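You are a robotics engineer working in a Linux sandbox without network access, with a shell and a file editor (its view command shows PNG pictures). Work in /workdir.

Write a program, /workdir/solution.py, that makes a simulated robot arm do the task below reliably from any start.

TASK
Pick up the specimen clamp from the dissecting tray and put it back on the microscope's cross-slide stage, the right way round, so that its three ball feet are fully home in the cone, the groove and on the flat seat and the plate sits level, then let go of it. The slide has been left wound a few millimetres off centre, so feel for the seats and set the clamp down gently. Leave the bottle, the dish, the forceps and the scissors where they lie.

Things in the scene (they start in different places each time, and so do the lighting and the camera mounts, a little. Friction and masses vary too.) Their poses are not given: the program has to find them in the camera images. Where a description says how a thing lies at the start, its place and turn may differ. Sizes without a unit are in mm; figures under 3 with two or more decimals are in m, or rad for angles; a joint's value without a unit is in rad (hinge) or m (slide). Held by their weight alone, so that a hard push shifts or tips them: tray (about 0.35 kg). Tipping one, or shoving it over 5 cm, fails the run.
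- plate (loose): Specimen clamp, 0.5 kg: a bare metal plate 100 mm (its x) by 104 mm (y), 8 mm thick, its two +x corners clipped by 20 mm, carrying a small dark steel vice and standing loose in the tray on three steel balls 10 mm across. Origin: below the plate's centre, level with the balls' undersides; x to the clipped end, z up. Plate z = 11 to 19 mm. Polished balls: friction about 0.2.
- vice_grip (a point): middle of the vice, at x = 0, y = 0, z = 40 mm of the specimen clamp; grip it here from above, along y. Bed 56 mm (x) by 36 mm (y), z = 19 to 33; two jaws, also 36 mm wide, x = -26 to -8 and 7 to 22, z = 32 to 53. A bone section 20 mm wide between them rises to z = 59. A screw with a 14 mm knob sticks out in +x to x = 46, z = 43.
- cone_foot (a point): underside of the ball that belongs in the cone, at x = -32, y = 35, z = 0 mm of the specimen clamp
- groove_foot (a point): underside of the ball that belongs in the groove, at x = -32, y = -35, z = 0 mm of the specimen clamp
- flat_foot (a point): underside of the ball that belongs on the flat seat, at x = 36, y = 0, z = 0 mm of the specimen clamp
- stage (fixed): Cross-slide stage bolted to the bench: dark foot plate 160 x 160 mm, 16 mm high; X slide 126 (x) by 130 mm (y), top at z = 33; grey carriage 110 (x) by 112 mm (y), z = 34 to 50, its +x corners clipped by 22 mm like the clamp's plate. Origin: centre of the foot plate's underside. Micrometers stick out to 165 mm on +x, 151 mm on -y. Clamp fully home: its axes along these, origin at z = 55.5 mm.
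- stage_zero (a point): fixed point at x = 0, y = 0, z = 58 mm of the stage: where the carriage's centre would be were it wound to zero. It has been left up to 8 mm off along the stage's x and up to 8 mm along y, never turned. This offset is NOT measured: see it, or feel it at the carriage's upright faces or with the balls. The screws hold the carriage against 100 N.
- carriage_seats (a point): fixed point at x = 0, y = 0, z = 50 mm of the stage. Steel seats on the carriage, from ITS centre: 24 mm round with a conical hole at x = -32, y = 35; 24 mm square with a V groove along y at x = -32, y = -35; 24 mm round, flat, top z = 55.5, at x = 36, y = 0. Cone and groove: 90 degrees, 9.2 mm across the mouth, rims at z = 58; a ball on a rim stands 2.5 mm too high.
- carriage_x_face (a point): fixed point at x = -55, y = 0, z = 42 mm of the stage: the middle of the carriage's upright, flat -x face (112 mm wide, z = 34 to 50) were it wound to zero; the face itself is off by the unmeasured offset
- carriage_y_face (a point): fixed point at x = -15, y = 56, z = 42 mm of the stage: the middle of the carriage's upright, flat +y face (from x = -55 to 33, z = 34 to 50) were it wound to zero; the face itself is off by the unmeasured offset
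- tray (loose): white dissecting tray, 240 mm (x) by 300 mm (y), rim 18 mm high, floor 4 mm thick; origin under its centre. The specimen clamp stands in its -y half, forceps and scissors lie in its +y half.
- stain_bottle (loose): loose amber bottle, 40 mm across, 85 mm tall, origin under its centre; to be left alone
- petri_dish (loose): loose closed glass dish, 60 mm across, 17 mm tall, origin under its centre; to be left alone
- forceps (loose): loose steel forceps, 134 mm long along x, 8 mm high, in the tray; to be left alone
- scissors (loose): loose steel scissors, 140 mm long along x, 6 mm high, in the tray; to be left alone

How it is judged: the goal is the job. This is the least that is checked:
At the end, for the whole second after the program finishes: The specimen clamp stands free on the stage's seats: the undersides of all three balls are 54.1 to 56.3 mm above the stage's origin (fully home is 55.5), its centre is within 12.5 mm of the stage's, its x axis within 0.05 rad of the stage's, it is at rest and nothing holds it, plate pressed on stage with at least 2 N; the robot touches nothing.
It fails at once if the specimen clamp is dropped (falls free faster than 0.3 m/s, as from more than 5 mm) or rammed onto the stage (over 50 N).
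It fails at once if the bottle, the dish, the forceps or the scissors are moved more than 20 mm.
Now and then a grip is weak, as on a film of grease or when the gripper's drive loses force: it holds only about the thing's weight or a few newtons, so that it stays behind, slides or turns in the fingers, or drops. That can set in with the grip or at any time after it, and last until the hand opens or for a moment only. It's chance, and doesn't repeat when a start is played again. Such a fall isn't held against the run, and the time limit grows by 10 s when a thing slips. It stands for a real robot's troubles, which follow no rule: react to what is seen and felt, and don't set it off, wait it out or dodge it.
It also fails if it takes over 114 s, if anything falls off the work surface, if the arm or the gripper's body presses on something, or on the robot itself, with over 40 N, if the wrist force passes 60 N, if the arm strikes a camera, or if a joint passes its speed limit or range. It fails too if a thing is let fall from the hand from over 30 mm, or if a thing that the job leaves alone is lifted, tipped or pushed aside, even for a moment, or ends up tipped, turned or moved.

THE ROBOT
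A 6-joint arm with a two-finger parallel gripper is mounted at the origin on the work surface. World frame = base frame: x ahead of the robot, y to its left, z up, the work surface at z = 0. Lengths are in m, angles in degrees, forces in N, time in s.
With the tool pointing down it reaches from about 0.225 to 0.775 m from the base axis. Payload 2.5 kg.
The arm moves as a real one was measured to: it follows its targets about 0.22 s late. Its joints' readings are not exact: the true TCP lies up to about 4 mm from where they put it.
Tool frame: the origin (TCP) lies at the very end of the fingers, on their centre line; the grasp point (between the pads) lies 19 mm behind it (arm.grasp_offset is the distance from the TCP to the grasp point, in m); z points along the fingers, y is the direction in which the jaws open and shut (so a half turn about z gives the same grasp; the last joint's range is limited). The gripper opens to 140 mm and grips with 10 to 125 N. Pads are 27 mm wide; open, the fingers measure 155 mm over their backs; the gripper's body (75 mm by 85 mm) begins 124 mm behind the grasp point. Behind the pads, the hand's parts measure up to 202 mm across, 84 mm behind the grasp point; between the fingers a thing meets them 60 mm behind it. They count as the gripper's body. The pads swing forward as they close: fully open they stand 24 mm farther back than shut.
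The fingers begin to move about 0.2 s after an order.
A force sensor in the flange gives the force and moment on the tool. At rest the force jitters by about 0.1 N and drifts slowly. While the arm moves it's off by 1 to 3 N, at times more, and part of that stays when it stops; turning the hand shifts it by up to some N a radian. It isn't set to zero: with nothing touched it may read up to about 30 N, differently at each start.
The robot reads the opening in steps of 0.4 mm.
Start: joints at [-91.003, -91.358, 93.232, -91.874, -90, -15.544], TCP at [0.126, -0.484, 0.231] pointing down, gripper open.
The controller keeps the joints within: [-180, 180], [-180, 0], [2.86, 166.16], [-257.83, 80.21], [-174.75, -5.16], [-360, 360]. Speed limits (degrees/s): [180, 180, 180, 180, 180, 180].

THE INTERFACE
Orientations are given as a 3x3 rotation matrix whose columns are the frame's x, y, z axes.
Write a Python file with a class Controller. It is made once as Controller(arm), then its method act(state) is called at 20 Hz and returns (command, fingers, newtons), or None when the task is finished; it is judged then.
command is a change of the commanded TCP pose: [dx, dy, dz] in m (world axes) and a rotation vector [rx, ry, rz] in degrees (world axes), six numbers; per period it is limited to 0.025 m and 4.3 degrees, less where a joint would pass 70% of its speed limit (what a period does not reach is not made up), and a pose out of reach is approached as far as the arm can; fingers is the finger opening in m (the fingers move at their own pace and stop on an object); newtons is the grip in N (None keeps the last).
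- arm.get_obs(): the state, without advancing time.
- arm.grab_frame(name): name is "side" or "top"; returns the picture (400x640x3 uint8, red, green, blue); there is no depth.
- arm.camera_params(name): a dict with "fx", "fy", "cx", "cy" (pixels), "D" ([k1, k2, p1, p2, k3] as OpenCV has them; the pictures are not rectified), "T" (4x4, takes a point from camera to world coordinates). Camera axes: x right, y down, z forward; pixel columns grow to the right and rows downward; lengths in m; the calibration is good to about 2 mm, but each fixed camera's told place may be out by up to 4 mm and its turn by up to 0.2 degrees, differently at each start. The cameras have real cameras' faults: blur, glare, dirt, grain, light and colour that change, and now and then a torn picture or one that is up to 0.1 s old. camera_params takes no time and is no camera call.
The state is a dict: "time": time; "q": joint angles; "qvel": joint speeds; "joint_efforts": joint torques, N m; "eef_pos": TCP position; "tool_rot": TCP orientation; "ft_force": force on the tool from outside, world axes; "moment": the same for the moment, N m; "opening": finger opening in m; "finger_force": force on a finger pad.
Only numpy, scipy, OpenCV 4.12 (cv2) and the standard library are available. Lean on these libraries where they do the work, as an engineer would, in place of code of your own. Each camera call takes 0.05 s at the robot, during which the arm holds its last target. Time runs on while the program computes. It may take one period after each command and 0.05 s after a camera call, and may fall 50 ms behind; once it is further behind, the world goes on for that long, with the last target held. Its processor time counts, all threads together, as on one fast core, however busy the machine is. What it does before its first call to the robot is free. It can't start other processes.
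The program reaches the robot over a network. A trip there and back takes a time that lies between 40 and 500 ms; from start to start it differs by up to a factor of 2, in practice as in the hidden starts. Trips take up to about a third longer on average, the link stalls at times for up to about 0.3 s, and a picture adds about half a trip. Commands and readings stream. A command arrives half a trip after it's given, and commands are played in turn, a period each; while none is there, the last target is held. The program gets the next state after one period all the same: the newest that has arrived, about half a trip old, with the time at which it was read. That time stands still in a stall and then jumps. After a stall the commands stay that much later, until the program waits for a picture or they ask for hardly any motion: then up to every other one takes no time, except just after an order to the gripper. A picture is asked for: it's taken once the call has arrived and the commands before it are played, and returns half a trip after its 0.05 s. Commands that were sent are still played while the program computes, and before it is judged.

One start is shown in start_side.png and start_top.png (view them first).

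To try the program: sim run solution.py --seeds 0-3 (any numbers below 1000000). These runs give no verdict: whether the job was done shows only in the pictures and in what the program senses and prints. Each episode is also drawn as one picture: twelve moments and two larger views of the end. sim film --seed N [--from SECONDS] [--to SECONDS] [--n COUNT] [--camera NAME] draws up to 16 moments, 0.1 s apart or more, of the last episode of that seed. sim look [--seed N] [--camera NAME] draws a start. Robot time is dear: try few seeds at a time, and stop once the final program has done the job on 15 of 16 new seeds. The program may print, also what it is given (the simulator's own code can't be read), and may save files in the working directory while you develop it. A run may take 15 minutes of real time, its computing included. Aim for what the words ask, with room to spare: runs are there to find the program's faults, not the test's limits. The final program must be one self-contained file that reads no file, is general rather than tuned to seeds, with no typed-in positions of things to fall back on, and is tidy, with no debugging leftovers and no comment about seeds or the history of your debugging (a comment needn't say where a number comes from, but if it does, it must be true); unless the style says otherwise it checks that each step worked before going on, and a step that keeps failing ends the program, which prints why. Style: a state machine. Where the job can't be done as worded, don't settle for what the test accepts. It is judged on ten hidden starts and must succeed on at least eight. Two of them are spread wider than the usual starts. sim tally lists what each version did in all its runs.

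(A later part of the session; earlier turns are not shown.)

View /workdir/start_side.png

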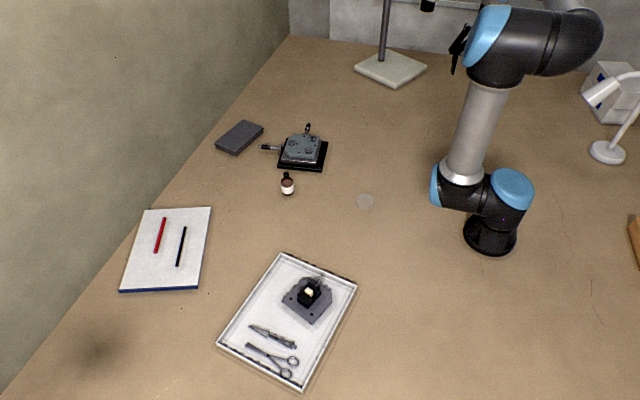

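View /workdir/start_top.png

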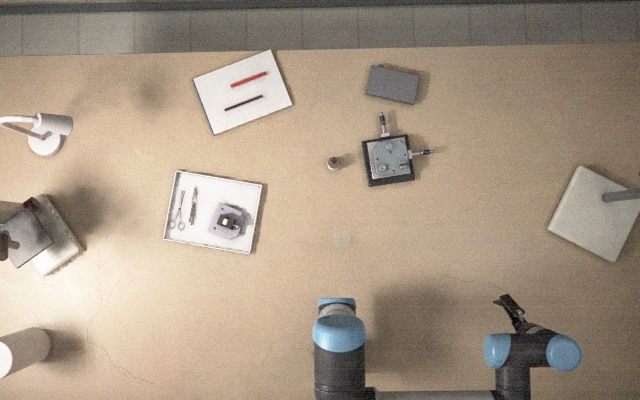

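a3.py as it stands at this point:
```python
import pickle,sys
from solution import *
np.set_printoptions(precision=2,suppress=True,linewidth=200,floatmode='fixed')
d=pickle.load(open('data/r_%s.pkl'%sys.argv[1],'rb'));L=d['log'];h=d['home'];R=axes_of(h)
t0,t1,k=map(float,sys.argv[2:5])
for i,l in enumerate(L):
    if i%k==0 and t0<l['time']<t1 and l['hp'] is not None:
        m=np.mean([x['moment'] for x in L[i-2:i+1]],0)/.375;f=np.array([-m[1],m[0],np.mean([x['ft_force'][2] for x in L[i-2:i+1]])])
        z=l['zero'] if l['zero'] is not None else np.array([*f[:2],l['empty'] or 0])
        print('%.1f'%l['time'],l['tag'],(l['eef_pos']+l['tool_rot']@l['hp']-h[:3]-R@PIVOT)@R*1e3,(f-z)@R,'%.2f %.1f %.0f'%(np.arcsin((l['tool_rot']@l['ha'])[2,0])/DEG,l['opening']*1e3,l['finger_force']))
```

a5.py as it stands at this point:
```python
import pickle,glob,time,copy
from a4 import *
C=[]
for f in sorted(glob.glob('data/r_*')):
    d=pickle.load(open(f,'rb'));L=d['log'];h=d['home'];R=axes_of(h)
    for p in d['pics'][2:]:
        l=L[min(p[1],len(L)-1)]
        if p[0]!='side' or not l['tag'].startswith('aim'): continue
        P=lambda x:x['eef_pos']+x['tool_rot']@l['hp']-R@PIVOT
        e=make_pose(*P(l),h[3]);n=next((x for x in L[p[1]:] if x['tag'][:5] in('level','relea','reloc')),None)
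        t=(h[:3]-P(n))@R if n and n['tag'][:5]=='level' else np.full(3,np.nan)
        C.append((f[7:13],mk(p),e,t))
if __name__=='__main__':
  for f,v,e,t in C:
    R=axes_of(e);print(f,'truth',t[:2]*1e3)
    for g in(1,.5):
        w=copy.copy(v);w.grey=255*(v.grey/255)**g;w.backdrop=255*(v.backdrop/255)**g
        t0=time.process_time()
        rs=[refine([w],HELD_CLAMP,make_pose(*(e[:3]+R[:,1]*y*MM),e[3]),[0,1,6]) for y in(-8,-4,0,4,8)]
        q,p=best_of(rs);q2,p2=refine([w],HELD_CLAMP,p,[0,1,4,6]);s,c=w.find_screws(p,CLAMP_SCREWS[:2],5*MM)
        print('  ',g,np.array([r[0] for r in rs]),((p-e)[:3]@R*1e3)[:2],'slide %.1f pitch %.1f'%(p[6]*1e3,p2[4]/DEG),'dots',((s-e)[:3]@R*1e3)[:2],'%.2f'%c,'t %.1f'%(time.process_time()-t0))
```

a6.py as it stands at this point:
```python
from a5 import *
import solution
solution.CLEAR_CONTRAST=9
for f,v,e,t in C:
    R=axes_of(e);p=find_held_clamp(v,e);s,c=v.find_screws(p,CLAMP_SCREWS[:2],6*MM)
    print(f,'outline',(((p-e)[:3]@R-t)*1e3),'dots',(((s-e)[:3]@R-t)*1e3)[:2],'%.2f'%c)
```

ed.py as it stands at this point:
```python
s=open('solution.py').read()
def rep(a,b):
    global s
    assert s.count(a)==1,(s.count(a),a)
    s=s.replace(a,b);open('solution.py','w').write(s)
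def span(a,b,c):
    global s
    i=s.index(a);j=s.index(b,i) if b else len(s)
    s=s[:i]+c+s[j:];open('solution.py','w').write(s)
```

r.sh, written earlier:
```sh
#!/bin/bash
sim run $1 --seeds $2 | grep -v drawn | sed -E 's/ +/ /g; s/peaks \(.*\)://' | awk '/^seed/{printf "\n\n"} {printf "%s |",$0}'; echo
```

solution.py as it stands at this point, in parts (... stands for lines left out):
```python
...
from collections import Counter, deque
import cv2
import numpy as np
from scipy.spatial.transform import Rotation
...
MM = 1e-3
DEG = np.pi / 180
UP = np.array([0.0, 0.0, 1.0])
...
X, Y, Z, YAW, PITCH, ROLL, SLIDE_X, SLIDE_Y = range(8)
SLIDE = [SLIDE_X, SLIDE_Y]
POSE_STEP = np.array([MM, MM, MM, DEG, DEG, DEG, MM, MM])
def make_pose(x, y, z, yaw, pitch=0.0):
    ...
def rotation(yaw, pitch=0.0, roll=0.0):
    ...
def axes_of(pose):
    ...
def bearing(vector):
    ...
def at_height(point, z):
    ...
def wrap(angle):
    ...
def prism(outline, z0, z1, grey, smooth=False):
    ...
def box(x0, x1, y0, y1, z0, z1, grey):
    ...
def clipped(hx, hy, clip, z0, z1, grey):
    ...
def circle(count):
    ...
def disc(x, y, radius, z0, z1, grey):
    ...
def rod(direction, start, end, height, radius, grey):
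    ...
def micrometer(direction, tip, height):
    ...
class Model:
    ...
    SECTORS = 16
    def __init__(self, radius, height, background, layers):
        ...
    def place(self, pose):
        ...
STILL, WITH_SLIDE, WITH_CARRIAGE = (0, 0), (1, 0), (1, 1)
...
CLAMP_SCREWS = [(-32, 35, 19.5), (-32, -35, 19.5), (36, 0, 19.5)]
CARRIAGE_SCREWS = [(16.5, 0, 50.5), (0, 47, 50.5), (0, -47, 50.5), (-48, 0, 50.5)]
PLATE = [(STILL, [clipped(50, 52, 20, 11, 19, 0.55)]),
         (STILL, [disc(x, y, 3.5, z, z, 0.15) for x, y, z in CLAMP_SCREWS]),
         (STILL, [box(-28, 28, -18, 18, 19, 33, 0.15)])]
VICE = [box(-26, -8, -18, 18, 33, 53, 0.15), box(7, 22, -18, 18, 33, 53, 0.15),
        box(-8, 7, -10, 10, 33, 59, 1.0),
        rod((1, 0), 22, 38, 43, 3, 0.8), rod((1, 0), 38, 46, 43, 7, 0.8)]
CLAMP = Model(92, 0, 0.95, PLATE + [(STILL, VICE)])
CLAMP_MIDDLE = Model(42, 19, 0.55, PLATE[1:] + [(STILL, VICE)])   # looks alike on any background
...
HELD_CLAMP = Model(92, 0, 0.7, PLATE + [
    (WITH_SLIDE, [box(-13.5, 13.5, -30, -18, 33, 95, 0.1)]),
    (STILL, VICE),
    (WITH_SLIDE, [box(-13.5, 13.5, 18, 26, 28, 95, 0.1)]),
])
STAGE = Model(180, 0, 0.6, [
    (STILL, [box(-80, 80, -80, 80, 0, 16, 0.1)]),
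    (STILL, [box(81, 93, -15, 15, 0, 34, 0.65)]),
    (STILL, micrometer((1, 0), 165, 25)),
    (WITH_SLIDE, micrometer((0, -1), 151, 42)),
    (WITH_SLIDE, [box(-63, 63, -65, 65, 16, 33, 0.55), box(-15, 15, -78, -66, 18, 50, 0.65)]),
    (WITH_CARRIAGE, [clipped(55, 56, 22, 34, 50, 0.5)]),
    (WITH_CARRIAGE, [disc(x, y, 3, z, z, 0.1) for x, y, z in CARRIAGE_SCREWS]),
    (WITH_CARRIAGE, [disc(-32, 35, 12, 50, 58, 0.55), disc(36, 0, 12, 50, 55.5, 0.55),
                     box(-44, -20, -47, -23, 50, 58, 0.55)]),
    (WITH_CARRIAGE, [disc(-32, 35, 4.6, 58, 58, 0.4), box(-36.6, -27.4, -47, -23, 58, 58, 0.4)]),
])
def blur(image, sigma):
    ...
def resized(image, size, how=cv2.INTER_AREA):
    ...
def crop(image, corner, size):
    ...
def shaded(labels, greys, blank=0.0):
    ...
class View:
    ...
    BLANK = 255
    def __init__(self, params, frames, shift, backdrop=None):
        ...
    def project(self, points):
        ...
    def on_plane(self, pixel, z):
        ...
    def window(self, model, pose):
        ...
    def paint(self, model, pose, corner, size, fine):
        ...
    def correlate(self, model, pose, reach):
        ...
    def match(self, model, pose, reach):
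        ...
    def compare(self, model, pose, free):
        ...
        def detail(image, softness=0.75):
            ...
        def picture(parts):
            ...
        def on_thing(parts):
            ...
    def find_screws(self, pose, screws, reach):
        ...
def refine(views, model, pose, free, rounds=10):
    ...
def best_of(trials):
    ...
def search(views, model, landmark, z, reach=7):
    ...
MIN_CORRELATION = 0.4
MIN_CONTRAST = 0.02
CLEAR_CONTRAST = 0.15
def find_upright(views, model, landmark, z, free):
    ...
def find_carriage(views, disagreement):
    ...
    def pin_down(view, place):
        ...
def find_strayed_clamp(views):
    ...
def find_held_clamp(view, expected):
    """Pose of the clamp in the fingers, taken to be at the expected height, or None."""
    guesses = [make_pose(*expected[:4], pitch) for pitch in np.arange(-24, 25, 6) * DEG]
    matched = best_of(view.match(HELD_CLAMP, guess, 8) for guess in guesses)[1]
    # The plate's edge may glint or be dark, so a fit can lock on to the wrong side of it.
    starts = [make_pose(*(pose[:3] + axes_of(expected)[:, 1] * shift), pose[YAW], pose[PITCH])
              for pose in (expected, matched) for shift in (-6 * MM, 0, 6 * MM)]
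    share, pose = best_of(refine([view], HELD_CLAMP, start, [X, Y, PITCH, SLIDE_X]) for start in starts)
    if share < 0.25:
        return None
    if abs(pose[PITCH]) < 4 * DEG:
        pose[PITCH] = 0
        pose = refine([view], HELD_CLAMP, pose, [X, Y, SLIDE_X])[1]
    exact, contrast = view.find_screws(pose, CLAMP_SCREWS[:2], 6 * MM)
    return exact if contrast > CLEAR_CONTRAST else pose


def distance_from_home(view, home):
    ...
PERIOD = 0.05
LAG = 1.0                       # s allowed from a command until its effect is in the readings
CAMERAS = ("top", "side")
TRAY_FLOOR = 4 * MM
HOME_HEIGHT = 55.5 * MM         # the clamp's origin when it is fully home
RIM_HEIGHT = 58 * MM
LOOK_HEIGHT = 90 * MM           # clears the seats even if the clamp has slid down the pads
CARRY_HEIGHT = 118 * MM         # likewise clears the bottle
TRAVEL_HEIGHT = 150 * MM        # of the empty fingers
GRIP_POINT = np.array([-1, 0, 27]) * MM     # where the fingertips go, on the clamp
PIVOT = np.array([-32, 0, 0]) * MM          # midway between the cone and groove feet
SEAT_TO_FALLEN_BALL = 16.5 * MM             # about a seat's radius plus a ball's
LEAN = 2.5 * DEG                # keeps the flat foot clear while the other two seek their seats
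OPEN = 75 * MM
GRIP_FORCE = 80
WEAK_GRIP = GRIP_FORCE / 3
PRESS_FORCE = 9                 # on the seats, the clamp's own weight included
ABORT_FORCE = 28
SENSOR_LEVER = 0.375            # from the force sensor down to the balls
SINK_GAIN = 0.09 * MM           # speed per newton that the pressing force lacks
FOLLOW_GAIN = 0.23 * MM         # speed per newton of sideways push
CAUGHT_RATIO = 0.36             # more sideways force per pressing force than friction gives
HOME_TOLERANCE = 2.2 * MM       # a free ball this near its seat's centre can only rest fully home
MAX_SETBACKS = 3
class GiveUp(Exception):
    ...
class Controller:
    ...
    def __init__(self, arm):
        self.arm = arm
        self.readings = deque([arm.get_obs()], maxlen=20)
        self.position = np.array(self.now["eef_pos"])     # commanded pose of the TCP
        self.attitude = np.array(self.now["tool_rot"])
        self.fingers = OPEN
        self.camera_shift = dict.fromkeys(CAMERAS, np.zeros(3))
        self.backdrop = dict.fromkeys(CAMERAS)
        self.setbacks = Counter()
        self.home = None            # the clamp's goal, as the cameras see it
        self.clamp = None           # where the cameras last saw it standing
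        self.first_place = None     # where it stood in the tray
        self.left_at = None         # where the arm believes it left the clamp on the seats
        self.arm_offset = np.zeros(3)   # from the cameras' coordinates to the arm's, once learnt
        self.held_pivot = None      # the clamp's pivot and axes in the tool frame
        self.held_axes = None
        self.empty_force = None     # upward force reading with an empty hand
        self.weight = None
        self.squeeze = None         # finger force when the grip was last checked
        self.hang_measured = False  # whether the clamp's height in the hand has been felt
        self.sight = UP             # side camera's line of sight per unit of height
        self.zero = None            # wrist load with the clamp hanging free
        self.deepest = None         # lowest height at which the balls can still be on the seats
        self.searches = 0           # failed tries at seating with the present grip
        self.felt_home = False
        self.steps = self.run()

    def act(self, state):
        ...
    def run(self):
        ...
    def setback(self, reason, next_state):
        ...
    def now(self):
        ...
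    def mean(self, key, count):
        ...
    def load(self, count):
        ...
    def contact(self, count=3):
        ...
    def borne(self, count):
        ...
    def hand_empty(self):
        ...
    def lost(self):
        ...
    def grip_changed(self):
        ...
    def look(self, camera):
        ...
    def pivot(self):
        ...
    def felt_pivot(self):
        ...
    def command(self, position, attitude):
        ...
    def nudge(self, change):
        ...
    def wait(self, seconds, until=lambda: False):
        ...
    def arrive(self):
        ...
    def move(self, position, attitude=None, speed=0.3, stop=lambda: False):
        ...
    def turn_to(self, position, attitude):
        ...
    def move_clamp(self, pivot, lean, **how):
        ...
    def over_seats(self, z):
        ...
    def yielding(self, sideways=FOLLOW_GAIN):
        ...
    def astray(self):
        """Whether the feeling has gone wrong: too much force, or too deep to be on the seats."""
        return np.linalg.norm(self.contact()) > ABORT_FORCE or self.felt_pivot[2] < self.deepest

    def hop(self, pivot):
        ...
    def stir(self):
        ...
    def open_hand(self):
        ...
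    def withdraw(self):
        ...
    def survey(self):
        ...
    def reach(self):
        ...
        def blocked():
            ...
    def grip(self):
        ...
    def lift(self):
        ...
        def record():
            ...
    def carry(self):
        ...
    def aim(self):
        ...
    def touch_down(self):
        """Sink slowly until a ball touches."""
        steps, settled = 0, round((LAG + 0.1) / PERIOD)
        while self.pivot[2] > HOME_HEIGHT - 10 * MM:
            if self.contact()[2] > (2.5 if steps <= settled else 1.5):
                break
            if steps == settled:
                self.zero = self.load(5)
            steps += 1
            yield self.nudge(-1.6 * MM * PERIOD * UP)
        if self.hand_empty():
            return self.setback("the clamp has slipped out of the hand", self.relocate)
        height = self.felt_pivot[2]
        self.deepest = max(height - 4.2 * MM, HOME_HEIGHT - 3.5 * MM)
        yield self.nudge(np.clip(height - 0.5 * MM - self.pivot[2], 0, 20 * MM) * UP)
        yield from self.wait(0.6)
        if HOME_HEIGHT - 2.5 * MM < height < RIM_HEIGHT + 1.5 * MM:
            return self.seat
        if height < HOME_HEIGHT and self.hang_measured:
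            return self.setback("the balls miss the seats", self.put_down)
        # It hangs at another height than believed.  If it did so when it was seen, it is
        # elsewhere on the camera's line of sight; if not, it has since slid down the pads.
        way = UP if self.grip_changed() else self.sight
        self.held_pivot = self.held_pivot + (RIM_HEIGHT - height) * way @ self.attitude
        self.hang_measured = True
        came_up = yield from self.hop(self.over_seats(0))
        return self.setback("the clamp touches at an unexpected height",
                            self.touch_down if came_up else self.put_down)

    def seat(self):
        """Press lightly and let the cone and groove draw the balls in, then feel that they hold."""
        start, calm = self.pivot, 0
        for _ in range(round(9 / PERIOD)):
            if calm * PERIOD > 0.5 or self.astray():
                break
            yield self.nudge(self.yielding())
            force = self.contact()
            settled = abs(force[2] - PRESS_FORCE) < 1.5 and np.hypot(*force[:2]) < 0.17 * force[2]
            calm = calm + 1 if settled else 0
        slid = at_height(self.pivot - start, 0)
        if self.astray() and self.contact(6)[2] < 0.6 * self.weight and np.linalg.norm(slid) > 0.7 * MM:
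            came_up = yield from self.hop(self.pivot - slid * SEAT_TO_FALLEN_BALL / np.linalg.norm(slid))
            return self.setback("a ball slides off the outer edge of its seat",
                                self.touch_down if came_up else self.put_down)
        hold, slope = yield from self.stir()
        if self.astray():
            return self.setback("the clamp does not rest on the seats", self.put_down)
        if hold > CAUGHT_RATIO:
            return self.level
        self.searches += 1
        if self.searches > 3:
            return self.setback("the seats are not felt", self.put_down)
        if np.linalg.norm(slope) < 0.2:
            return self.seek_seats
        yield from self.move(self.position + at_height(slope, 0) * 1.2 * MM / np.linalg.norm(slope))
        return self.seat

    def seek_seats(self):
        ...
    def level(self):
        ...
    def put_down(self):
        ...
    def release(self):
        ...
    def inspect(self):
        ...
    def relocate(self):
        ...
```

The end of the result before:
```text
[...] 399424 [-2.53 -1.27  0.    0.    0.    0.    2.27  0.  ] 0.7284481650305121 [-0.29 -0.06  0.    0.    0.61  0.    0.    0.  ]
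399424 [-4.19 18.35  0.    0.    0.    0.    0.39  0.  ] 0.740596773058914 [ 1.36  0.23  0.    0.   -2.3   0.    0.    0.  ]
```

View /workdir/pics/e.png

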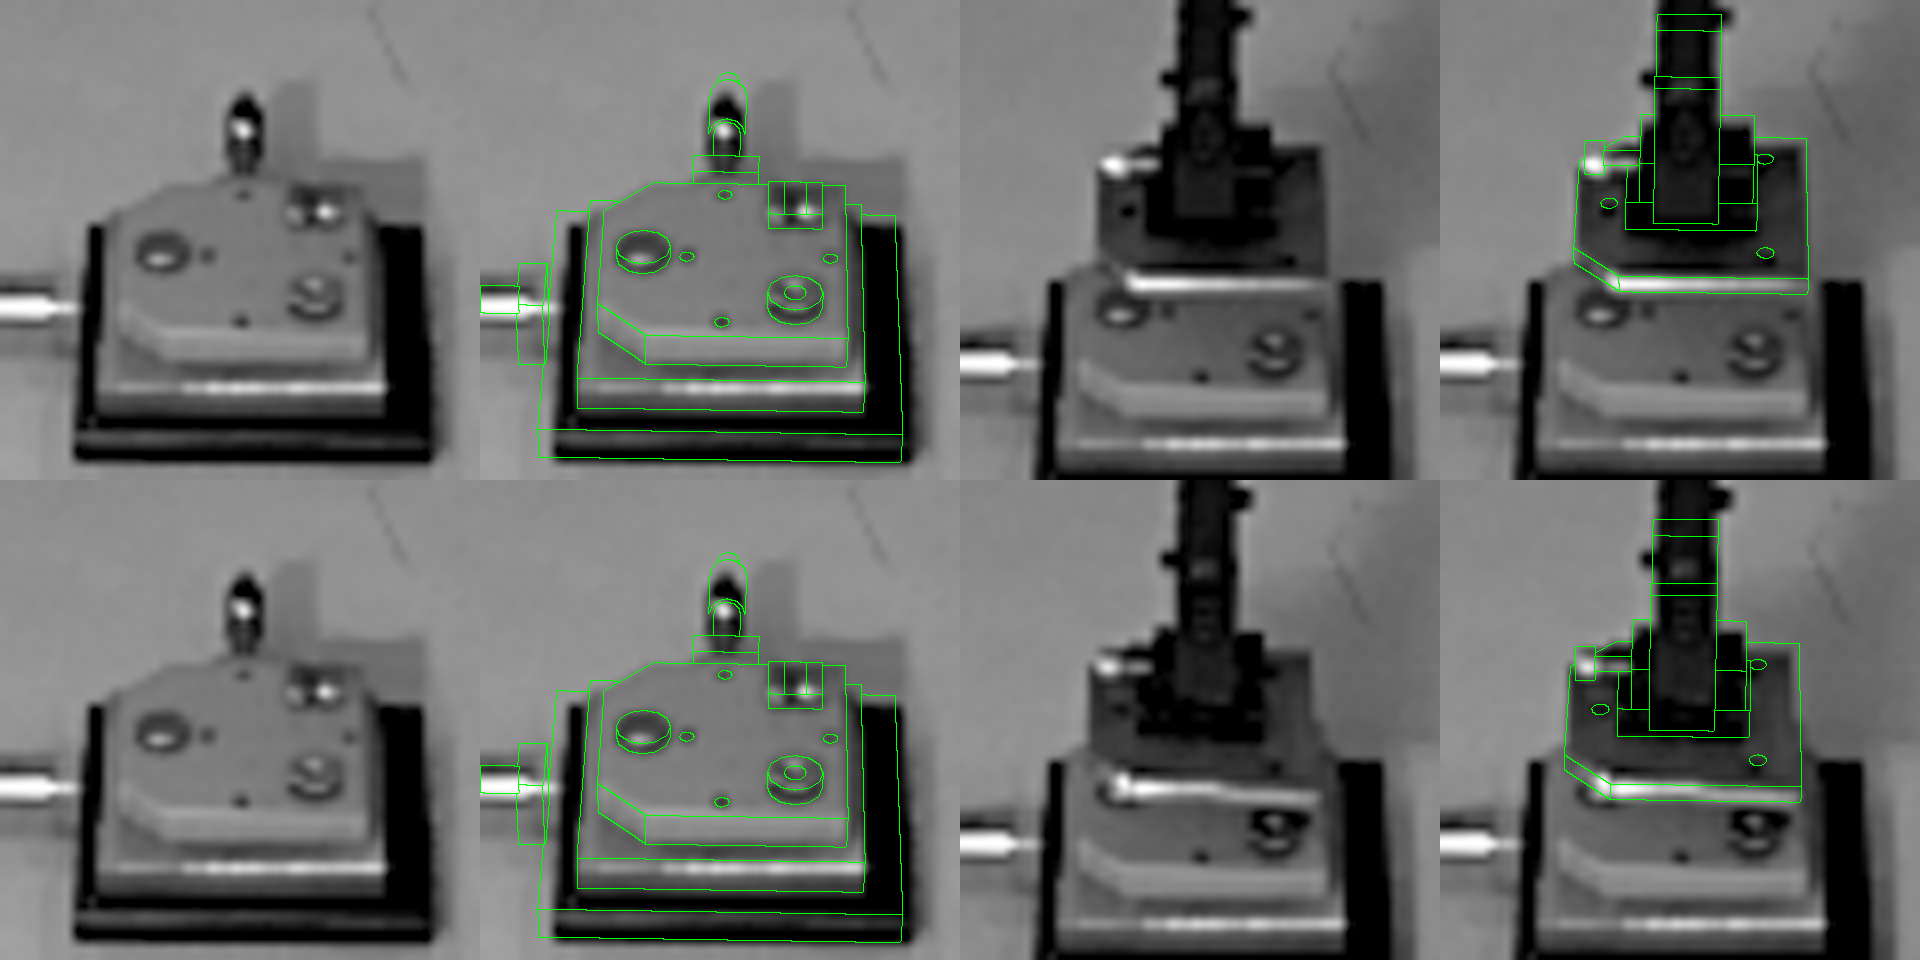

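```bash
cd /workdir; python3 a3.py 399424 26 63 14; echo; python3 a3.py 399424 75.5 91 7;  python3 a3.py 399424 110 114.5 10
cat > a6.py <<'E'
from a5 import *
import solution
solution.CLEAR_CONTRAST=9
for f,v,e,t in C:
    R=axes_of(e);p=find_held_clamp(v,e);ray=(e[:3]-v.eye)@R;t=t-t[2]*ray/ray[2]
    if np.isnan(t[0]): t=(p-e)[:3]@R;f+='?'
    print(f,'outline',(((p-e)[:3]@R-t)*1e3)[:2],end=' ')
    for S in([0,1],[0,1,2],[0,2]):
        s,c=v.find_screws(p,[CLAMP_SCREWS[i] for i in S],8*MM);print(S,(((s-e)[:3]@R-t)*1e3)[:2],'%.2f'%c,end=' ')
    print()
E
OPENBLAS_NUM_THREADS=1 python3 a6.py
```

```text
26.6 touch_down [-0.27  0.36  3.84] [-0.40 -0.03  0.14] 2.45 32.3 79
27.3 touch_down [-0.25  0.34  2.77] [0.00 0.07 0.28] 2.45 32.3 79
28.0 touch_down/wait [-0.02  0.19  2.20] [-0.24  1.36  5.48] 2.49 32.3 79
28.7 seat [0.03 0.20 2.15] [-0.10  1.30  5.76] 2.50 32.3 80
29.4 seat [0.15 0.29 2.04] [0.20 0.84 6.16] 2.51 32.3 80
30.1 seat [0.27 0.34 1.91] [0.40 0.28 6.48] 2.52 32.3 80
30.8 seat [0.43 0.36 1.79] [0.45 0.06 6.53] 2.52 32.3 80
31.5 seat [0.60 0.36 1.65] [0.53 0.01 6.60] 2.52 32.3 80
32.2 seat [0.79 0.36 1.50] [0.56 0.04 6.80] 2.52 32.3 80
32.9 seat [0.96 0.36 1.36] [0.56 0.00 6.58] 2.52 32.3 80
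33.6 seat [1.15 0.37 1.22] [ 0.58 -0.00  6.74] 2.52 32.3 80
34.3 seat [1.34 0.36 1.06] [0.56 0.03 6.67] 2.52 32.3 80
35.0 seat [1.52 0.36 0.94] [0.52 0.02 7.05] 2.52 32.3 80
35.7 seat [1.69 0.36 0.79] [ 0.58 -0.02  6.88] 2.52 32.3 80
36.4 seat [1.87 0.36 0.66] [ 0.54 -0.01  6.56] 2.52 32.3 80
37.1 seat [2.04 0.36 0.52] [0.51 0.00 6.67] 2.52 32.3 80
37.8 seat/stir [2.55 0.72 0.29] [-0.27 -0.63  5.72] 2.50 32.3 80
38.5 seat/stir [0.66 1.17 0.22] [0.40 1.64 6.15] 2.51 32.3 80
39.2 seat/stir [ 2.71 -0.80  0.10] [-0.97 -0.28  3.98] 2.47 32.3 80
39.9 seat/stir [2.22 1.82 0.16] [0.56 0.25 4.46] 2.50 32.3 80
40.6 seek_seats [1.88 0.69 0.07] [-0.80  1.17  4.57] 2.47 32.3 80
41.3 seek_seats [1.43 1.46 0.12] [ 0.52 -0.04  4.03] 2.50 32.3 80
42.0 seek_seats [ 0.95 -1.54 -0.04] [-0.64  0.79  4.60] 2.48 32.3 80
42.7 seek_seats/wait [ 3.60 -1.89 -0.10] [-0.11 -0.93  3.04] 2.49 32.3 80
43.4 seek_seats/wait [ 1.43 -1.85 -0.05] [ 0.94 -0.36  3.68] 2.51 32.3 80
44.1 seat [ 1.43 -1.86 -0.06] [ 0.87 -0.27  3.71] 2.51 32.3 80
44.8 seat [ 1.61 -1.89 -0.27] [0.22 0.60 5.83] 2.51 32.3 80
45.5 seat [ 1.80 -1.90 -0.45] [0.41 0.33 6.31] 2.51 32.3 80
46.2 seat [ 1.96 -1.87 -0.61] [0.54 0.12 6.35] 2.52 32.3 80
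46.9 seat [ 2.14 -1.86 -0.76] [0.62 0.03 6.29] 2.52 32.3 80
47.6 seat [ 2.32 -1.86 -0.93] [0.62 0.00 6.26] 2.52 32.3 80
48.3 seat [ 2.46 -1.88 -1.02] [-0.05  0.39  7.63] 2.52 32.3 80
49.0 seat/stir [ 2.54 -1.88 -1.06] [-0.63  0.53  8.65] 2.51 32.3 80
49.7 seat/stir [ 3.13 -0.93 -0.99] [ 0.30 -1.80  7.11] 2.53 32.3 80
50.4 seat/stir [ 1.19 -1.80 -1.05] [0.37 1.98 9.27] 2.53 32.3 80
51.1 seat/stir [ 3.67 -2.99 -1.19] [-0.44 -1.47  6.08] 2.50 32.3 80
51.8 seat/stir [ 2.76 -0.79 -1.03] [1.39 0.58 8.30] 2.55 32.3 80
52.5 seek_seats [ 2.64 -1.75 -1.08] [-0.27  1.13  8.81] 2.52 32.3 80
53.2 seek_seats [ 1.39 -1.34 -1.03] [1.53 0.98 8.52] 2.55 32.3 80
53.9 seek_seats [ 2.49 -4.40 -1.28] [-0.10  0.16  5.95] 2.50 32.3 80
54.6 seek_seats [ 5.66 -3.09 -1.16] [-1.18 -2.15  6.45] 2.50 32.3 80
55.3 seek_seats [ 5.50  0.87 -1.02] [ 0.72 -0.92  8.45] 2.55 32.3 80
56.0 seek_seats [ 1.94  2.56 -1.03] [1.66 0.33 9.17] 2.57 32.3 80
56.7 seek_seats [-1.53  0.64 -1.04] [ 1.33  1.99 10.31] 2.56 32.3 80
57.4 seek_seats [-2.49 -3.34 -1.05] [-0.19  2.42 10.55] 2.54 32.3 80
58.1 seek_seats [-0.44 -6.81 -1.08] [-0.79  1.68  9.75] 2.52 32.3 80
58.8 seek_seats [ 3.38 -8.00 -1.24] [-0.55  0.60  7.23] 2.51 32.3 80
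59.5 seek_seats [ 7.07 -6.72 -1.18] [-1.69 -0.56  7.77] 2.49 32.3 80
60.2 seek_seats [ 9.43 -3.46 -1.03] [-0.84 -1.50  8.60] 2.52 32.3 80
60.9 seek_seats [ 9.47  0.72 -1.03] [ 0.40 -1.33  8.19] 2.54 32.3 80
61.6 seek_seats [ 7.18  4.22 -1.04] [ 1.09 -0.81  8.54] 2.56 32.3 80
62.3 release/withdraw [ 3.46  6.30 -1.16] [1.46 1.29 8.08] 2.55 32.3 80

75.6 reach/move [-2.82 23.47 12.39] [0.54 0.03 5.03] -2.62 74.9 0
76.0 reach/wait [-3.15 23.48  5.42] [0.57 0.01 5.15] -2.62 74.9 0
76.3 reach/wait [-3.24 23.48  3.23] [0.56 0.02 5.10] -2.62 74.9 0
76.7 grip/wait [-3.24 23.47  3.10] [ 0.57 -0.01  5.20] -2.62 74.9 0
77.0 grip/wait [-3.24 23.47  3.10] [0.58 0.01 5.26] -2.62 74.9 0
77.3 grip/wait [-2.94 23.07  3.74] [-0.11  0.27 12.34] -2.56 31.5 79
77.7 lift/move [-2.93 23.06  3.74] [ 0.36  0.03 11.40] -2.56 31.5 79
78.1 lift/move [-2.93 23.07  3.75] [ 0.42 -0.05 11.38] -2.56 31.5 79
78.4 lift/move [-3.34 23.56  5.20] [ 0.86 -0.73  1.99] -2.63 33.9 35
78.8 lift/wait [-3.47 23.79  9.16] [ 0.74 -0.04  0.06] -2.66 30.7 84
79.1 lift/wait [-3.48 23.82 10.47] [ 0.81 -0.06 -1.00] -2.66 30.7 84
79.5 lift/wait [-3.47 23.81 10.57] [ 0.83 -0.05 -1.04] -2.66 30.7 84
79.8 carry/move_clamp [-3.48 23.82 10.57] [ 0.80 -0.04 -1.28] -2.66 30.7 84
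80.2 carry/arrive [-2.62 18.47 15.94] [ 0.74  0.13 -1.38] -2.06 30.7 84
80.5 carry/arrive [-0.62  3.40 30.84] [ 0.46 -0.19 -0.56] -0.39 30.7 84
80.8 carry/arrive [-0.29  0.53 33.73] [ 0.39 -0.10 -0.78] -0.07 30.7 84
83.4 aim/wait [-0.25  0.35 33.92] [ 0.40 -0.05 -0.89] -0.05 30.7 84
83.8 aim/move_clamp [ 0.33  0.37 20.19] [ 0.01 -0.01  0.09] -0.05 30.7 84
84.1 aim/move_clamp [ 0.32  0.36 19.23] [0.02 0.04 0.29] 0.21 30.7 84
84.5 touch_down [-0.12  0.38 13.30] [-0.30  0.04  0.42] 1.70 30.7 84
84.8 touch_down [-0.30  0.38 10.42] [-0.40  0.01  0.45] 2.40 30.7 84
85.2 touch_down [-0.29  0.39  9.74] [-0.40  0.02  0.63] 2.45 30.7 84
85.5 touch_down [-0.29  0.39  9.20] [ 0.01  0.02 -0.30] 2.45 30.7 84
85.9 touch_down [-0.29  0.39  8.62] [ 0.01 -0.02 -0.14] 2.45 30.7 84
86.2 touch_down [-0.29  0.39  8.04] [-0.01 -0.01 -0.49] 2.45 30.7 84
86.6 touch_down [-0.29  0.39  7.50] [ 0.02 -0.01 -0.34] 2.45 30.7 84
87.0 touch_down [-0.29  0.39  6.92] [ 0.02 -0.01 -0.42] 2.45 30.7 84
87.3 touch_down [-0.29  0.39  6.39] [-0.02  0.00 -0.54] 2.45 30.7 84
87.6 touch_down [-0.29  0.39  5.82] [-0.03 -0.05 -0.54] 2.45 30.7 84
88.0 touch_down [-0.30  0.39  5.25] [-0.02  0.01 -0.68] 2.45 30.7 84
88.3 touch_down [-0.30  0.38  4.70] [ 0.00  0.04 -0.62] 2.45 30.7 84
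88.7 touch_down [-0.29  0.39  4.13] [-0.00  0.00 -0.56] 2.45 30.7 84
89.0 touch_down [-0.24  0.32  3.72] [-0.12  0.33  1.22] 2.46 30.7 84
89.4 touch_down/wait [-0.12  0.21  3.41] [-0.39  0.88  4.46] 2.48 30.7 84
89.7 touch_down/wait [-0.07  0.10  3.27] [-0.54  1.08  6.33] 2.49 30.7 84
90.1 seat [-0.08  0.06  3.26] [-0.58  0.75  6.23] 2.49 30.7 84
90.4 seat [-0.06  0.07  3.25] [-0.56  0.77  6.58] 2.50 30.7 84
90.8 seat [-0.03  0.10  3.22] [-0.55  0.73  7.01] 2.50 30.7 84
110.3 level [-1.41 -4.37  0.86] [-0.80  0.32  8.71] -0.32 30.7 84
110.8 level [-1.41 -4.36  0.85] [-0.85  0.30  8.39] -0.85 30.7 84
111.3 level [-1.42 -4.36  0.86] [-0.90  0.28  8.44] -1.42 30.7 84
111.8 level [-1.44 -4.37  0.86] [-0.93  0.23  8.42] -1.98 30.7 84
112.3 level [-1.44 -4.37  0.86] [-1.00  0.28  8.61] -2.53 30.7 84
112.8 level [-1.46 -4.37  0.85] [-1.07  0.28  8.83] -3.08 30.7 84
113.3 level/move_clamp [-1.57 -4.39  1.02] [-2.34  1.11 10.77] -3.63 30.7 84
113.8 release/withdraw [-1.65 -4.46  1.26] [-4.07  2.15 14.31] -4.13 30.7 85
114.3 release/withdraw [-1.59 -4.30  0.74] [-0.93  0.12  7.54] -3.33 36.6 0
376513 outline [ 0.27 -0.01] [0, 1] [0.52 0.24] 0.37 [0, 1, 2] [0.52 0.24] 0.16 [0, 2] [-2.73  0.99] 0.17 
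379860 outline [-0.88  1.79] [0, 1] [0.62 0.29] 0.35 [0, 1, 2] [0.62 0.29] 0.15 [0, 2] [ 0.62 -0.21] 0.07 
384497 outline [ 2.22 -2.1 ] [0, 1] [0.22 1.9 ] 0.50 [0, 1, 2] [0.22 1.9 ] 0.22 [0, 2] [-0.53  1.65] 0.11 
386228 outline [ 1.29 -1.56] [0, 1] [0.29 0.94] 0.39 [0, 1, 2] [-1.71  0.69] 0.19 [0, 2] [-2.46  1.19] 0.17 
387275 outline [ 0.83 -1.6 ] [0, 1] [-0.17  0.65] 0.25 [0, 1, 2] [-0.17  1.15] 0.28 [0, 2] [0.33 1.65] 0.43 
388129 outline [ 0.02 -1.92] [0, 1] [-1.23  4.33] 0.31 [0, 1, 2] [-1.23  4.33] 0.14 [0, 2] [-2.23  3.83] 0.10 
388890 outline [-0.95  2.58] [0, 1] [-1.2   0.83] 0.34 [0, 1, 2] [-1.2   0.83] 0.15 [0, 2] [-1.7   0.33] 0.09 
390552 outline [ 0.81 -3.55] [0, 1] [-0.19  0.7 ] 0.56 [0, 1, 2] [-0.94  0.95] 0.31 [0, 2] [-1.44  0.7 ] 0.26 
398817 outline [ 1.44 -1.64] [0, 1] [0.69 1.36] 0.44 [0, 1, 2] [0.69 1.36] 0.20 [0, 2] [-3.56  2.11] 0.10 
399424? outline [0. 0.] [0, 1] [0.5  6.25] 0.18 [0, 1, 2] [0.75 6.5 ] 0.26 [0, 2] [0.25 6.5 ] 0.36 
399424 outline [-1.95 -5.86] [0, 1] [-0.45  0.89] 0.09 [0, 1, 2] [-1.45 -2.86] 0.06 [0, 2] [-1.45 -2.86] 0.13 
402153 outline [ 0.26 -2.08] [0, 1] [-1.74  0.17] 0.09 [0, 1, 2] [1.51 2.17] 0.06 [0, 2] [-7.24 -5.08] 0.06 
409624 outline [ 1.46 -0.13] [0, 1] [-0.04  0.87] 0.05 [0, 1, 2] [0.71 4.37] 0.06 [0, 2] [0.71 4.37] 0.14 
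410173 outline [ 0.18 -1.91] [0, 1] [0.68 1.09] 0.44 [0, 1, 2] [1.18 1.34] 0.33 [0, 2] [1.43 1.59] 0.31 
412492 outline [ 1.66 -2.04] [0, 1] [0.91 2.46] 0.46 [0, 1, 2] [0.91 2.46] 0.21 [0, 2] [0.66 1.71] 0.09 
414831 outline [-0.71 -0.3 ] [0, 1] [-0.46 -0.55] 0.11 [0, 1, 2] [-0.46 -0.55] 0.05 [0, 2] [-0.21 -0.05] 0.05 
416180 outline [0.38 0.12] [0, 1] [1.13 1.37] 0.36 [0, 1, 2] [1.13 1.37] 0.16 [0, 2] [1.13 1.62] 0.12
```

```bash
cd /workdir; python3 - <<'E'
from ed import *
rep('''    exact, contrast = view.find_screws(pose, CLAMP_SCREWS[:2], 6 * MM)
    return exact if contrast > CLEAR_CONTRAST else pose''','''    # The vice may hide either of the farther screw heads.
    nearest, *farther = CLAMP_SCREWS
    by_screws, contrast = max((view.find_screws(pose, [nearest, other], 8 * MM) for other in farther),
                              key=lambda found: found[1])
    return pose + 0.8 * (by_screws - pose) if contrast > CLEAR_CONTRAST else pose''')
rep("self.deepest = None         # lowest height at which the balls can still be on the seats","self.touch_height = None    # of the pivot when a ball first touched")
rep("        return np.linalg.norm(self.contact()) > ABORT_FORCE or self.felt_pivot[2] < self.deepest","        deepest = max(self.touch_height - 4.2 * MM, HOME_HEIGHT - 3.5 * MM)\n        return np.linalg.norm(self.contact()) > ABORT_FORCE or self.felt_pivot[2] < deepest")
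rep('''        height = self.felt_pivot[2]
        self.deepest = max(height - 4.2 * MM, HOME_HEIGHT - 3.5 * MM)
''','''        height = self.touch_height = self.felt_pivot[2]
''')
rep('''< 0.2:
            return self.seek_seats''','''< 0.2:
            if self.felt_pivot[2] < self.touch_height - 1.8 * MM:   # sunk, yet on level rims
                return self.setback("the clamp gives way in the fingers", self.put_down)
            return self.seek_seats''')
rep('''                return self.seat
        return self.setback("the seats are not felt"''','''                return self.seat
        yield from self.move_clamp(centre, LEAN, speed=2 * speed, stop=self.astray)
        yield from self.wait(LAG)
        return self.setback("the seats are not felt"''')
E
./r.sh solution.py 300-307
```

```text


seed 300: ran (45.59 s, 3.43 s of it while the program computed) |  {'wrist_N': 10.84, 'joint_speed': 0.27} | printed: | 0.0 s survey | 2.9 s reach | 13.0 s grip | 14.0 s lift | 15.9 s carry | 21.3 s aim | 26.2 s touch_down | 29.6 s seat | 36.2 s level | 39.4 s release | 42.4 s inspect | the balls are seen within 0.4 mm of their seats' centres | Done: the clamp is home on its seats. |

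seed 301: ran (44.35 s, 3.23 s of it while the program computed) |  {'wrist_N': 12.29, 'joint_speed': 0.55} | printed: | 0.0 s survey | 3.4 s reach | 12.7 s grip | 13.8 s lift | 15.6 s carry | 20.2 s aim | 25.4 s touch_down | 28.8 s seat | 34.9 s level | 38.3 s release | 40.9 s inspect | the balls are seen within 0.7 mm of their seats' centres | Done: the clamp is home on its seats. |

seed 302: ran (48.63 s, 3.14 s of it while the program computed) |  {'wrist_N': 11.87, 'joint_speed': 0.57} | printed: | 0.0 s survey | 3.4 s reach | 13.5 s grip | 14.5 s lift | 16.4 s carry | 21.8 s aim | 27.0 s touch_down | 29.5 s seat | 38.3 s level | 42.4 s release | 45.1 s inspect | the balls are seen within 0.8 mm of their seats' centres | Done: the clamp is home on its seats. |

seed 303: ran (52.03 s, 3.09 s of it while the program computed) |  {'wrist_N': 11.94, 'joint_speed': 0.46} | printed: | 0.0 s survey | 4.1 s reach | 13.9 s grip | 15.0 s lift | 16.8 s carry | 21.8 s aim | 27.4 s touch_down | 30.2 s seat | 41.4 s level | 44.9 s release | 47.9 s inspect | the balls are seen within 1.0 mm of their seats' centres | Done: the clamp is home on its seats. |

seed 304: ran (49.73 s, 4.16 s of it while the program computed) |  {'wrist_N': 12.14, 'joint_speed': 0.38} | printed: | 0.0 s survey | 4.2 s reach | 14.9 s grip | 16.0 s lift | 17.9 s carry | 22.6 s aim | 28.2 s touch_down | 31.4 s seat | 39.4 s level | 42.8 s release | 45.7 s inspect | the balls are seen within 0.6 mm of their seats' centres | Done: the clamp is home on its seats. |

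seed 305: ran (46.25 s, 3.18 s of it while the program computed) |  {'wrist_N': 11.54, 'joint_speed': 0.25} | printed: | 0.0 s survey | 3.8 s reach | 13.6 s grip | 14.7 s lift | 16.5 s carry | 20.7 s aim | 26.0 s touch_down | 29.9 s seat | 36.2 s level | 39.5 s release | 42.5 s inspect | the balls are seen within 1.3 mm of their seats' centres | Done: the clamp is home on its seats. |

seed 306: ran (47.54 s, 4.16 s of it while the program computed) |  {'wrist_N': 11.15, 'joint_speed': 0.49} | printed: | 0.0 s survey | 3.0 s reach | 13.6 s grip | the grip is weak | 15.5 s grip | 16.5 s lift | 18.4 s carry | 23.2 s aim | 28.2 s touch_down | 31.5 s seat | 38.0 s level | 41.5 s release | 44.2 s inspect | the balls are seen within 0.8 mm of their seats' centres | Done: the clamp is home on its seats. |

seed 307: ran (51.1 s, 4.4 s of it while the program computed) |  {'wrist_N': 11.35, 'joint_speed': 0.38} | printed: | 0.0 s survey | 3.9 s reach | 14.9 s grip | 16.1 s lift | 17.9 s carry | 22.6 s aim | 28.0 s touch_down | 31.6 s seat | 41.1 s level | 44.4 s release | 47.3 s inspect | the balls are seen within 1.1 mm of their seats' centres | Done: the clamp is home on its seats. |8 run |
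```

```bash
cd /workdir; ./r.sh solution.py 308-315; sim tally; cp $(ls -t pics/film_*_315.png | head -1) pics/last.png; grep -n -i -E "seed|pickle|open\(|debug" solution.py; wc -l solution.py
```

View /workdir/pics/last.png

```text


seed 308: ran (50.76 s, 3.46 s of it while the program computed) |  {'wrist_N': 12.89, 'joint_speed': 0.57} | printed: | 0.0 s survey | 4.9 s reach | 15.2 s grip | 16.5 s lift | 18.3 s carry | 23.1 s aim | 29.0 s touch_down | 32.3 s seat | 39.3 s level | 43.3 s release | 46.4 s inspect | the balls are seen within 1.0 mm of their seats' centres | Done: the clamp is home on its seats. |

seed 309: ran (49.58 s, 3.91 s of it while the program computed) |  {'wrist_N': 7.88, 'joint_speed': 0.36} | printed: | 0.0 s survey | 2.7 s reach | 13.5 s grip | 14.5 s lift | 16.4 s carry | 21.9 s aim | 26.7 s touch_down | 29.8 s seat | 41.8 s level | 43.4 s release | 46.3 s inspect | the balls are seen within 0.6 mm of their seats' centres | Done: the clamp is home on its seats. |

seed 310: ran (43.13 s, 3.49 s of it while the program computed) |  {'wrist_N': 10.74, 'joint_speed': 0.27} | printed: | 0.0 s survey | 3.0 s reach | 12.9 s grip | 13.9 s lift | 15.8 s carry | 19.8 s aim | 24.8 s touch_down | 28.8 s seat | 34.0 s level | 37.1 s release | 39.8 s inspect | the balls are seen within 0.6 mm of their seats' centres | Done: the clamp is home on its seats. |

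seed 311: ran (46.13 s, 3.45 s of it while the program computed) |  {'wrist_N': 12.15, 'joint_speed': 0.29} | printed: | 0.0 s survey | 3.4 s reach | 13.3 s grip | 14.4 s lift | 16.2 s carry | 20.9 s aim | 26.0 s touch_down | 29.3 s seat | 36.0 s level | 39.9 s release | 42.6 s inspect | the balls are seen within 0.8 mm of their seats' centres | Done: the clamp is home on its seats. |

seed 312: ran (47.08 s, 3.28 s of it while the program computed) |  {'wrist_N': 12.05, 'joint_speed': 0.27} | printed: | 0.0 s survey | 3.2 s reach | 12.9 s grip | 13.9 s lift | 15.8 s carry | 20.5 s aim | 25.6 s touch_down | 28.6 s seat | 37.5 s level | 40.7 s release | 43.7 s inspect | the balls are seen within 0.6 mm of their seats' centres | Done: the clamp is home on its seats. |

seed 313: ran (49.33 s, 3.26 s of it while the program computed) |  {'wrist_N': 11.86, 'joint_speed': 0.28} | printed: | 0.0 s survey | 3.6 s reach | 13.7 s grip | 14.7 s lift | 16.6 s carry | 22.1 s aim | 27.2 s touch_down | 30.4 s seat | 39.3 s level | 42.8 s release | 45.7 s inspect | the balls are seen within 0.9 mm of their seats' centres | Done: the clamp is home on its seats. |

seed 314: ran (48.28 s, 3.01 s of it while the program computed) |  {'wrist_N': 12.77, 'joint_speed': 0.47} | printed: | 0.0 s survey | 4.9 s reach | 14.3 s grip | 15.5 s lift | 17.4 s carry | 21.3 s aim | 27.3 s touch_down | 30.9 s seat | 37.3 s level | 40.8 s release | 43.9 s inspect | the balls are seen within 0.8 mm of their seats' centres | Done: the clamp is home on its seats. |

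seed 315: ran (47.93 s, 3.22 s of it while the program computed) |  {'wrist_N': 12.84, 'joint_speed': 0.51} | printed: | 0.0 s survey | 4.8 s reach | 14.5 s grip | 15.7 s lift | 17.6 s carry | 21.4 s aim | 27.3 s touch_down | 31.4 s seat | 37.0 s level | 40.4 s release | 43.6 s inspect | the balls are seen within 0.2 mm of their seats' centres | Done: the clamp is home on its seats. |8 run |
versions 1-1: 12 runs
version 2, exp.py: 2 runs, on seeds 0-1; peak wrist force 8 N, highest fall 0 mm, largest shift of a thing to be left alone 1 mm
version 3, dev.py: 4 runs, on seeds 2-5; peak wrist force 24 N, highest fall 0 mm, largest shift of a thing to be left alone 0 mm
version 4, dev.py: 7 runs, on seeds 3,6-11; peak wrist force 13 N, highest fall 0 mm, largest shift of a thing to be left alone 0 mm
version 5, inj0.py: 1 runs, on seeds 12; peak wrist force 12 N, highest fall 0 mm, largest shift of a thing to be left alone 1 mm
version 6, inj1.py: 1 runs, on seeds 13; peak wrist force 13 N, highest fall 0 mm, largest shift of a thing to be left alone 0 mm
version 7, inj2.py: 1 runs, on seeds 14; peak wrist force 13 N, highest fall 0 mm, largest shift of a thing to be left alone 0 mm
version 8, inj3.py: 1 runs, on seeds 15; peak wrist force 14 N, highest fall 2 mm, largest shift of a thing to be left alone 1 mm
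version 9, inj4.py: 1 runs, on seeds 16; peak wrist force 10 N, highest fall 0 mm, largest shift of a thing to be left alone 0 mm
version 10, solution.py: 8 runs, on seeds 100-107; peak wrist force 13 N, highest fall 0 mm, largest shift of a thing to be left alone 1 mm
version 11, grab.py: 26 runs, on seeds 100,103,200-223; peak wrist force 0 N, highest fall 0 mm, largest shift of a thing to be left alone 0 mm
version 12, dev.py: 1 runs, on seeds 103; peak wrist force 10 N, highest fall 1 mm, largest shift of a thing to be left alone 1 mm
version 13, solution.py as it stands: 16 runs, on seeds 300-315; peak wrist force 13 N, highest fall 0 mm, largest shift of a thing to be left alone 1 mm
966 solution.py
```

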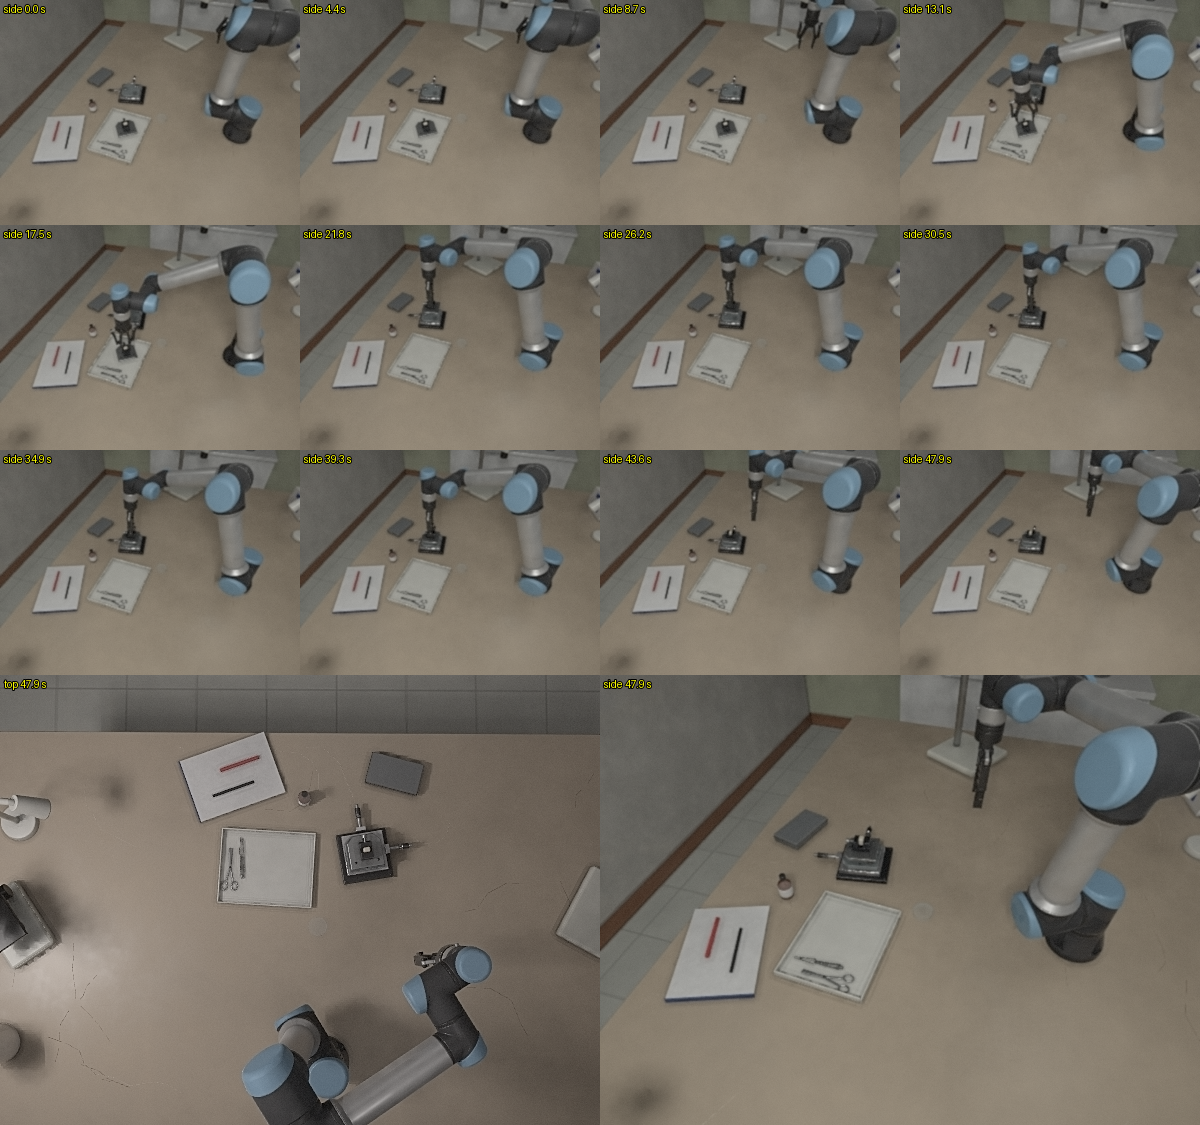

